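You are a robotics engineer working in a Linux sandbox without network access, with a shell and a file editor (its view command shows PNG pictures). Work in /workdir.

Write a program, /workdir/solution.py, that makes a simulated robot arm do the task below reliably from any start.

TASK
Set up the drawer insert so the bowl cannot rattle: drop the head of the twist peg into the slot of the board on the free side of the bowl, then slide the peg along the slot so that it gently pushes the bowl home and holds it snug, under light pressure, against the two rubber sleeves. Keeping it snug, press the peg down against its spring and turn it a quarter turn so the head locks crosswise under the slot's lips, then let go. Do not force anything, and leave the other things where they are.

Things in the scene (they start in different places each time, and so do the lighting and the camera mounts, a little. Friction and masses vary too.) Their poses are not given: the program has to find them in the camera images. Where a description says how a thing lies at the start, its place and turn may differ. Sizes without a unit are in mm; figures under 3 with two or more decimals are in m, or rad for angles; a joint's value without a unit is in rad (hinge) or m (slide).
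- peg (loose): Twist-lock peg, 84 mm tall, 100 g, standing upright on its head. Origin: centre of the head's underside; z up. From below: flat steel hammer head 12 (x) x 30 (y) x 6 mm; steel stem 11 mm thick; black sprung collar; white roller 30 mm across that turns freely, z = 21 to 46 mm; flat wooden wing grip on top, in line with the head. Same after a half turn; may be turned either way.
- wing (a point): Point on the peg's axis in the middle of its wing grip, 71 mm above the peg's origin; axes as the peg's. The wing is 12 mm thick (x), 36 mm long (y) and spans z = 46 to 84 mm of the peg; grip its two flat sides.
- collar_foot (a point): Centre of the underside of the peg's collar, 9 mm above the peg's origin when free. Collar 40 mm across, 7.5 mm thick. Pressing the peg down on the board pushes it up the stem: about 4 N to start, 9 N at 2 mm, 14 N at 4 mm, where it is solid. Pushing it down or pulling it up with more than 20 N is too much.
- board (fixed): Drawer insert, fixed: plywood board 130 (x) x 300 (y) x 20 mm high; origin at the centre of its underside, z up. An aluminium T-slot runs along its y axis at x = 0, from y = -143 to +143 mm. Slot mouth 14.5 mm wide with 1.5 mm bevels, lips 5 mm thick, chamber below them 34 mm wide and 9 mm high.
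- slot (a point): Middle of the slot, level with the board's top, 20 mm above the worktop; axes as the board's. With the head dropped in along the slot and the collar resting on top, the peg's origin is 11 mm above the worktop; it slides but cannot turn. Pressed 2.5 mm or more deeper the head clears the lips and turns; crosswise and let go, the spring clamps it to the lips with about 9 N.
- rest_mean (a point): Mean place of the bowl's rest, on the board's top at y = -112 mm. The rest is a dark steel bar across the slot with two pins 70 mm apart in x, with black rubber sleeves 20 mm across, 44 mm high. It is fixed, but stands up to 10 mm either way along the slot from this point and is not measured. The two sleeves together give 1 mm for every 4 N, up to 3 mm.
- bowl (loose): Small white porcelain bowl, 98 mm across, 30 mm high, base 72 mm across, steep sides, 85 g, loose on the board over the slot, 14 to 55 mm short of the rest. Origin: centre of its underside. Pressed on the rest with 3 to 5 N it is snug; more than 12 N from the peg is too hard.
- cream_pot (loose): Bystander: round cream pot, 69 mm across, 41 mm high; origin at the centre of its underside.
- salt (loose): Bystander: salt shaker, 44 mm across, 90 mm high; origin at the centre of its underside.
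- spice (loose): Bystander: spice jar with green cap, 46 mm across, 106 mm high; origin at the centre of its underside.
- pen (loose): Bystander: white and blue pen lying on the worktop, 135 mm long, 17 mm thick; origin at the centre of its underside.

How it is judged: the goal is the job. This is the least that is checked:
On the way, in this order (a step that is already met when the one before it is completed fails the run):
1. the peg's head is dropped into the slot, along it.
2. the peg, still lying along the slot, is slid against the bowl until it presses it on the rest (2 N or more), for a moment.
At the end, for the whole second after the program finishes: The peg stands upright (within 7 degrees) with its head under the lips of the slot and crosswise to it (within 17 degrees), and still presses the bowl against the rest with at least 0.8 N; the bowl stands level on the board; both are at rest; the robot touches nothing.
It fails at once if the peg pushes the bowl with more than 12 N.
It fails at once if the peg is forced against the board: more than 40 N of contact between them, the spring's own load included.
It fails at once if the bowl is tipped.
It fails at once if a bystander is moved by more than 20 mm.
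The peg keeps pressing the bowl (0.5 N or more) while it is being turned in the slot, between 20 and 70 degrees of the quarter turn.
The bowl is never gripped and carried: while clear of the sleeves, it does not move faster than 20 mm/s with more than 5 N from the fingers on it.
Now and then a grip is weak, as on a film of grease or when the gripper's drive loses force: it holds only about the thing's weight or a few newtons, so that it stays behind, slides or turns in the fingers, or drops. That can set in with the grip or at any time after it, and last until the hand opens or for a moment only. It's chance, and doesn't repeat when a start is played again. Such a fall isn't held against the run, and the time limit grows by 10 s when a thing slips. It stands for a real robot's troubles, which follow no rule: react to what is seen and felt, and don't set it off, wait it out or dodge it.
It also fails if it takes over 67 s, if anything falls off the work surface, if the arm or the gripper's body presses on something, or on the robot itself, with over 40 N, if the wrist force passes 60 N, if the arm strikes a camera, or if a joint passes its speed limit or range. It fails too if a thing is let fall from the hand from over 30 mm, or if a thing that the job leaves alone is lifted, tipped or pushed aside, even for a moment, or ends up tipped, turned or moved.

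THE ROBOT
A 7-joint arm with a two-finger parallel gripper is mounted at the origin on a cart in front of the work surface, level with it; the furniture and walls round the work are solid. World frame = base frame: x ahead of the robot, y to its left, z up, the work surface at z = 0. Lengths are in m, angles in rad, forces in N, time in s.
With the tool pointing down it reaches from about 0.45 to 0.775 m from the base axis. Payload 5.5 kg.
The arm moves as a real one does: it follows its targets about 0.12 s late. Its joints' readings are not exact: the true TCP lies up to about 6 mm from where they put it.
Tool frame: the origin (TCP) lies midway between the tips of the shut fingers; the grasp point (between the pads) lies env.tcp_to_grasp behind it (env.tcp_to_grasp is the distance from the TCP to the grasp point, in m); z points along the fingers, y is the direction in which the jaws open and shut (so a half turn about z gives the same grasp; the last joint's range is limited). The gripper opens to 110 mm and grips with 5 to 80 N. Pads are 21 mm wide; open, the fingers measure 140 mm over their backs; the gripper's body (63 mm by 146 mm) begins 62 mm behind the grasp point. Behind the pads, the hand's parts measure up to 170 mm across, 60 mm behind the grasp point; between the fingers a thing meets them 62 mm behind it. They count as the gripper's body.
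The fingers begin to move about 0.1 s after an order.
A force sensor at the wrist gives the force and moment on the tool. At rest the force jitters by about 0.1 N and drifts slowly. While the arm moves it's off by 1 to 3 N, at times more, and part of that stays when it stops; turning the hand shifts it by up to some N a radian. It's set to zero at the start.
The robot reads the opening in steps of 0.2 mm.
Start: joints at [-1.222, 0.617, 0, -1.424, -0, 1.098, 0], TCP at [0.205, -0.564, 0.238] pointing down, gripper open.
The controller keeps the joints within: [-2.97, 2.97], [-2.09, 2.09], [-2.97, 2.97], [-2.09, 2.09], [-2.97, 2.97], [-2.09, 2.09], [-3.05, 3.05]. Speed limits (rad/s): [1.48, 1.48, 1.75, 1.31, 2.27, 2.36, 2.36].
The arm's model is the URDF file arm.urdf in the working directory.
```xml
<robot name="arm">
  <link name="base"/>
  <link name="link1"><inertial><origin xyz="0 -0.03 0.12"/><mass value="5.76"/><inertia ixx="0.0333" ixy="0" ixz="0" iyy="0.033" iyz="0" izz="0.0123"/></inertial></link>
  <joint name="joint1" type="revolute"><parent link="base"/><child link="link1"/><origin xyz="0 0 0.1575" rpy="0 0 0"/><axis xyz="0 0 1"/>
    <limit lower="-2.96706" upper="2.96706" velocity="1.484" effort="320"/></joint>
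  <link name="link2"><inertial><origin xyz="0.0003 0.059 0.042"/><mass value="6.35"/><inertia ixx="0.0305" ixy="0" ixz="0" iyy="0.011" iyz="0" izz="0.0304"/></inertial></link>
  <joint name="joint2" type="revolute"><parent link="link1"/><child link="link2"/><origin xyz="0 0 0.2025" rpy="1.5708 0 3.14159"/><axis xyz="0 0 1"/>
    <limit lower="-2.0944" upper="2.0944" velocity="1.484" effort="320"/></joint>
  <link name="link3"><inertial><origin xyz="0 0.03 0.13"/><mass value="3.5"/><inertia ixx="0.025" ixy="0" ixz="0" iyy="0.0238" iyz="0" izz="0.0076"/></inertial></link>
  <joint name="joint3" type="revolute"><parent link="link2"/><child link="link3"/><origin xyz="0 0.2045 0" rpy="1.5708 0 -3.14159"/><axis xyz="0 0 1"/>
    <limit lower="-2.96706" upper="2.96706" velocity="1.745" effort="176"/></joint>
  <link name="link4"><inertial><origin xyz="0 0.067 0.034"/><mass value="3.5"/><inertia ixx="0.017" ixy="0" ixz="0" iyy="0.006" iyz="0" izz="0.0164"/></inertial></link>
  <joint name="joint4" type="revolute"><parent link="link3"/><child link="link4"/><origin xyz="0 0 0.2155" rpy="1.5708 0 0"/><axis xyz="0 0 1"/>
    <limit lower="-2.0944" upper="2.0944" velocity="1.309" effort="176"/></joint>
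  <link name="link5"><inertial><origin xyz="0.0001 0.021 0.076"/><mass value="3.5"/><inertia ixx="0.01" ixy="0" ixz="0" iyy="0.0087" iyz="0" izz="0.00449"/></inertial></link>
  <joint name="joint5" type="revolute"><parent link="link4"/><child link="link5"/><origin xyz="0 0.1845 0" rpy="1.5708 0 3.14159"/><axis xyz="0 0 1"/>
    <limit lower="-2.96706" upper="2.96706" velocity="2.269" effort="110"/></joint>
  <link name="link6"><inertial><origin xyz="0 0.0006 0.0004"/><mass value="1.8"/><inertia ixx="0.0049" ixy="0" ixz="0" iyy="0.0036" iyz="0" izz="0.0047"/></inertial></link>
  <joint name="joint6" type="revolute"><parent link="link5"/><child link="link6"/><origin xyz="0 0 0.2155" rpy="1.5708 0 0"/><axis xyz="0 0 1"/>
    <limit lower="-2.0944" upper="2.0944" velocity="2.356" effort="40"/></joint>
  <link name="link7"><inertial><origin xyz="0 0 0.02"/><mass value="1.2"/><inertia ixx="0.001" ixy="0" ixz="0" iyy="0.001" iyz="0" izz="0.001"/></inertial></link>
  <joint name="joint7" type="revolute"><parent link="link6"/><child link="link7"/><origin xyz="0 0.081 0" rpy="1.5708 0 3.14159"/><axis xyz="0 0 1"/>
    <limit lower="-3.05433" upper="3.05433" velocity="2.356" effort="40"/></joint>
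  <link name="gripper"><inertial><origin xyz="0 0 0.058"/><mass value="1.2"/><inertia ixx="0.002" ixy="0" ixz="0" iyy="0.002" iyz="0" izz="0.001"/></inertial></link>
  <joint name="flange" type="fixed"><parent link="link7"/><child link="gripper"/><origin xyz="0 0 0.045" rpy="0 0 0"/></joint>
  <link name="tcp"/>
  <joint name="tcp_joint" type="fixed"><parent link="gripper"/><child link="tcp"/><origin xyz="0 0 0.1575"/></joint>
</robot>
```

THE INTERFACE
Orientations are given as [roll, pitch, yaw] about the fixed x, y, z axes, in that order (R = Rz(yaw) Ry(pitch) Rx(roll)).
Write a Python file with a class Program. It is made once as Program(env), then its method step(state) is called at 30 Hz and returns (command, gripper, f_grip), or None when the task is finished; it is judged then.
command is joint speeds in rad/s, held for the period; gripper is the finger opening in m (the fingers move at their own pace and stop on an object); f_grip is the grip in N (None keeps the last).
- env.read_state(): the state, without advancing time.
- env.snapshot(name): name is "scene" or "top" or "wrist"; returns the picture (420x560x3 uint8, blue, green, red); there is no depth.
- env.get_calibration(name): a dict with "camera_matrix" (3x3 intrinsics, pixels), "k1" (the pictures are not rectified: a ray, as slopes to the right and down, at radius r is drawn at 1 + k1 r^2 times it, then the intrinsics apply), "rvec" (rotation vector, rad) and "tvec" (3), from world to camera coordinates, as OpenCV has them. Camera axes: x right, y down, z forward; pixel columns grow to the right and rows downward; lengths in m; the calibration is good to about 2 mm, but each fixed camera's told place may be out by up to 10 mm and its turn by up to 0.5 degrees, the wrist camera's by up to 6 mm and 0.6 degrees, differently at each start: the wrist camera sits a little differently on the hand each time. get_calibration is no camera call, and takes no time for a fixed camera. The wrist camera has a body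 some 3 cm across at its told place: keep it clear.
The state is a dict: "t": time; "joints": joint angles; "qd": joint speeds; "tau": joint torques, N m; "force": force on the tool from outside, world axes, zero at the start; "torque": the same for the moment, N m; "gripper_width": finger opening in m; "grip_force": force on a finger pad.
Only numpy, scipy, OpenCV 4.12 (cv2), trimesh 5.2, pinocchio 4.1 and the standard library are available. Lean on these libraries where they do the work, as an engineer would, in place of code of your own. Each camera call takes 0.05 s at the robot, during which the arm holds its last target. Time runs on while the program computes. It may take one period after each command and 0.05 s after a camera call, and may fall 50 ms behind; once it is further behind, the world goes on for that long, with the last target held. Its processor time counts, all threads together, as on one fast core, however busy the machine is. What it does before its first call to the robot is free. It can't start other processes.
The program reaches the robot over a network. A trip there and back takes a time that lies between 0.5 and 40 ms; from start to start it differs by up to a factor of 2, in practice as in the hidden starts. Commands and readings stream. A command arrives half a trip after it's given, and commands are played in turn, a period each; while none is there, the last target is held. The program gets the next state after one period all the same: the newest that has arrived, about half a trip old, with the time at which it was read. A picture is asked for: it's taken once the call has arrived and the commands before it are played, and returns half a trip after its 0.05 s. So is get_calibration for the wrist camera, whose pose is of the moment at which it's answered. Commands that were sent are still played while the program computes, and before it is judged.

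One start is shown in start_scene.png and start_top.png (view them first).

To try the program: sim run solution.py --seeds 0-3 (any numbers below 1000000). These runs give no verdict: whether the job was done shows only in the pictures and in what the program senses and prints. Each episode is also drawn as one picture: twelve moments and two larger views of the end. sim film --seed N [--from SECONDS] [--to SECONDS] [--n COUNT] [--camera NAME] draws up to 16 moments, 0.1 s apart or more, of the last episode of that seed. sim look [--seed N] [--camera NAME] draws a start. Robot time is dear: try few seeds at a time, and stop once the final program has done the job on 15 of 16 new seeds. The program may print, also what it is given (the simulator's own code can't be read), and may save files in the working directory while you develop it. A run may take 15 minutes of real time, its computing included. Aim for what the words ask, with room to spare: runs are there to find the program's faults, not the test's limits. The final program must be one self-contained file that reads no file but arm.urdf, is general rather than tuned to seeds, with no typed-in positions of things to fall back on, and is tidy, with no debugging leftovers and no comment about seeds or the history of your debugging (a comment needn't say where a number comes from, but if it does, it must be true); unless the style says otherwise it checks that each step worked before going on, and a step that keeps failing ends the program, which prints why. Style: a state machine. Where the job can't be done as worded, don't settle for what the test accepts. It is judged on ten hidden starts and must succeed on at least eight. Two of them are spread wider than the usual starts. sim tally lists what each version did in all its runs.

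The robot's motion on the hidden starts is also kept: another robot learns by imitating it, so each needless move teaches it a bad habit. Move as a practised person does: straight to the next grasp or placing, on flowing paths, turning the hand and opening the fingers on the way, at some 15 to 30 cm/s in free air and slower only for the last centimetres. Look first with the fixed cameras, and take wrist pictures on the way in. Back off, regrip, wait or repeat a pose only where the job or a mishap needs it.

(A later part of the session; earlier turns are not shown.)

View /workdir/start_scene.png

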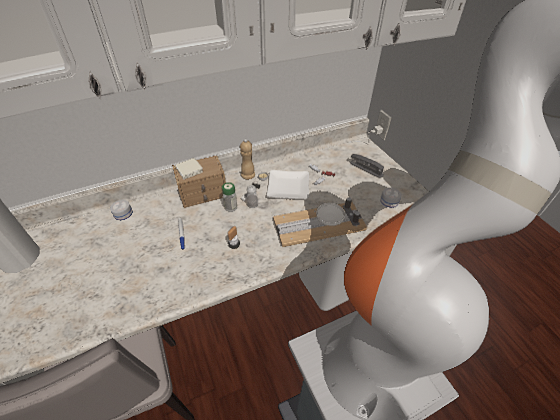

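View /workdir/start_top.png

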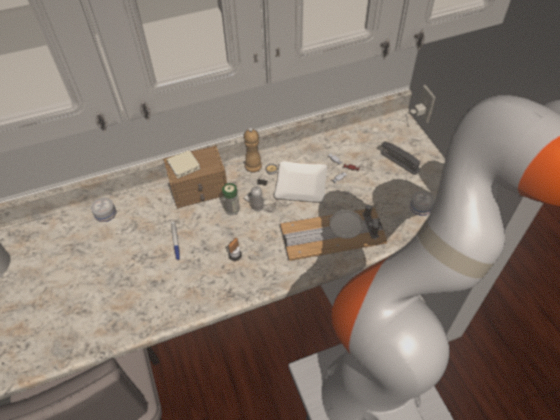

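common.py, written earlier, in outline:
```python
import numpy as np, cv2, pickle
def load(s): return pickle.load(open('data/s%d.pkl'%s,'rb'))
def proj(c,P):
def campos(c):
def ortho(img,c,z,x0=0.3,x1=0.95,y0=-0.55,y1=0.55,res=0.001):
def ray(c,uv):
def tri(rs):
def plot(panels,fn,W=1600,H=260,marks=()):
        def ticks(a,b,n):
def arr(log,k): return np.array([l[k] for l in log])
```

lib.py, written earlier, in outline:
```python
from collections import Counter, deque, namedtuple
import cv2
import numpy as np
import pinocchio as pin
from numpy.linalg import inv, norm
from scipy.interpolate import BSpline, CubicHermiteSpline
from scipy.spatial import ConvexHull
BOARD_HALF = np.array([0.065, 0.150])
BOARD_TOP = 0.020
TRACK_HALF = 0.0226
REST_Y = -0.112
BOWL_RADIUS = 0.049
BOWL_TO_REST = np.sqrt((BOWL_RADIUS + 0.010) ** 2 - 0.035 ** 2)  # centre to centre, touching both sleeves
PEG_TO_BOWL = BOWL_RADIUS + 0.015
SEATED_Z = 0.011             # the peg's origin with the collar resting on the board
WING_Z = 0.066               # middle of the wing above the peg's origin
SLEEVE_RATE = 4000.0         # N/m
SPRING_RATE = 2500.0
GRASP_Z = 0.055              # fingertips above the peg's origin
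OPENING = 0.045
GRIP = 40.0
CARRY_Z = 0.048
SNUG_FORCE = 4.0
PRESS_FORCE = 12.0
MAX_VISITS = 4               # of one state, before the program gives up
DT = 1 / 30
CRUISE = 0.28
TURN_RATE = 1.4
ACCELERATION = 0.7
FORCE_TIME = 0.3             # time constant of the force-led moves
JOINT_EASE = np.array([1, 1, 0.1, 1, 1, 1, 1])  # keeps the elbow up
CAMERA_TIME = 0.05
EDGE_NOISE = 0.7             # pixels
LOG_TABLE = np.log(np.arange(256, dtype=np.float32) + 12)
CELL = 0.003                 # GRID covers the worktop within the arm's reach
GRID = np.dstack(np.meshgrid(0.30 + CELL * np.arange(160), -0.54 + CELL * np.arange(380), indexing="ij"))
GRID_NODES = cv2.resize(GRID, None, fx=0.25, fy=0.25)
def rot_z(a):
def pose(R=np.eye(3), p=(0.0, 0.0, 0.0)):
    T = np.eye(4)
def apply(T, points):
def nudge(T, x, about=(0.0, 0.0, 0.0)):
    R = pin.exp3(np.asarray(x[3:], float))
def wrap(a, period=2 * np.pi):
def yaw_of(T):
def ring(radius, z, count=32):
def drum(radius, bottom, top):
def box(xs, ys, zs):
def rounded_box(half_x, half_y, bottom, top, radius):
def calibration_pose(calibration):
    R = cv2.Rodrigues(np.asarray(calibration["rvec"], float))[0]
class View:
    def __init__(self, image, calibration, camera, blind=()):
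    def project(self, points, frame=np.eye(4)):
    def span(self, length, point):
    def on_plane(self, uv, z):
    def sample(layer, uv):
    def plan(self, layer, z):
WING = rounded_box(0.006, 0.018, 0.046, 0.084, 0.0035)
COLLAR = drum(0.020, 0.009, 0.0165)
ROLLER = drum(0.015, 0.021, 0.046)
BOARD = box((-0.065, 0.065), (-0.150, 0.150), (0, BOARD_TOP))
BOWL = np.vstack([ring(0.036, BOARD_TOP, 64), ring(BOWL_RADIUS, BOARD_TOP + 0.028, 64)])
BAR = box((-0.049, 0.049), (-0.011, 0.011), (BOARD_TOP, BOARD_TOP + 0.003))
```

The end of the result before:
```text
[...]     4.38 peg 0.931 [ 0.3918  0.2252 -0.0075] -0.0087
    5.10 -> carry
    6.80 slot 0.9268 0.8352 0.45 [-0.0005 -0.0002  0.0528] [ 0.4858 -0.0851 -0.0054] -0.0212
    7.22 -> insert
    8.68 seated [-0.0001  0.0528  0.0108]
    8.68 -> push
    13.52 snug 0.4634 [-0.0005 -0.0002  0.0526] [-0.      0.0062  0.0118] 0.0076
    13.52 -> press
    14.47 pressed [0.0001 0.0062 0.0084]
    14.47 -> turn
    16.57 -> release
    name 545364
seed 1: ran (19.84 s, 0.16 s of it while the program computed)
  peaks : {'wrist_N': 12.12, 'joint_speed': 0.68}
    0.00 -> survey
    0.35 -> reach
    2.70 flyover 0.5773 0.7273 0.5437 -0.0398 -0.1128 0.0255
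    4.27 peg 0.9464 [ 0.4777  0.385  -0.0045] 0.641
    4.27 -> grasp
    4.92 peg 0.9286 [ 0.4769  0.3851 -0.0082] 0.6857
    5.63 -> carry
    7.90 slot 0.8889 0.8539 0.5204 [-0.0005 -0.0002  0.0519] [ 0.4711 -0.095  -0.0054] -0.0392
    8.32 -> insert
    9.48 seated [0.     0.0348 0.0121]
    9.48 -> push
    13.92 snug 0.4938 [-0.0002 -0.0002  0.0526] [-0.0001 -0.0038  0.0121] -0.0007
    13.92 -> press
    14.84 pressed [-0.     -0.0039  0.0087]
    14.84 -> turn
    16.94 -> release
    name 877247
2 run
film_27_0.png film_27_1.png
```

```bash
cd /workdir; cat > pl.py <<'E'
import sys
from common import *
from lib import *
a=Arm(); P=[]
for s in sys.argv[2:]:
    d=pickle.load(open('data/r%s.pkl'%s,'rb')); L=d['log']; M=marks(L)
    t0=float(sys.argv[1]) if sys.argv[1][0].isdigit() else [m[0] for m in M if m[1]==sys.argv[1]][0]-0.3
    L=[l for l in L if l['t']>t0]; t=arr(L,'t'); R=d['board'][:3,:3]
    Ts=[a.forward(q) for q in arr(L,'joints')]
    X=np.array([(inv(d['board'])@T@d['held'])[:3,3] for T in Ts]); E=(np.array([T[:3,3] for T in Ts])-arr(L,'x')[:,:3])@R
    P+=[('%s force'%s,t,arr(L,'force')@R),('torque/0.18',t,arr(L,'torque')@R/0.18),('pos rel end mm',t,np.clip((X-X[[l['tag'] for l in L].index('release') if 'release' in [l['tag'] for l in L] else -1])*1e3,-3,6)),('err mm',t,np.clip(E*1e3,-1.5,1.5)),('grip F, width',t,np.c_[arr(L,'grip_force'),np.minimum(arr(L,'gripper_width')*1e3,45)])]
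    plot(P[-5:],'pics/p%s.png'%s,marks=M,H=230)
    ims=[p['im'].copy() for p in d['pics']]
    for im,p in zip(ims,d['pics']): cv2.putText(im,'%s %.1f'%(p['tag'],p['st']['t']),(5,20),0,0.7,(0,0,255),2)
    ims+=[ims[0]*0]*(-len(ims)%3)
    cv2.imwrite('pics/w%s.png'%s,np.vstack([np.hstack(ims[i:i+3]) for i in range(0,len(ims),3)]))
E
python pl.py insert 0 1
```

View /workdir/pics/p0.png

View /workdir/pics/p1.png

View /workdir/pics/w1.png

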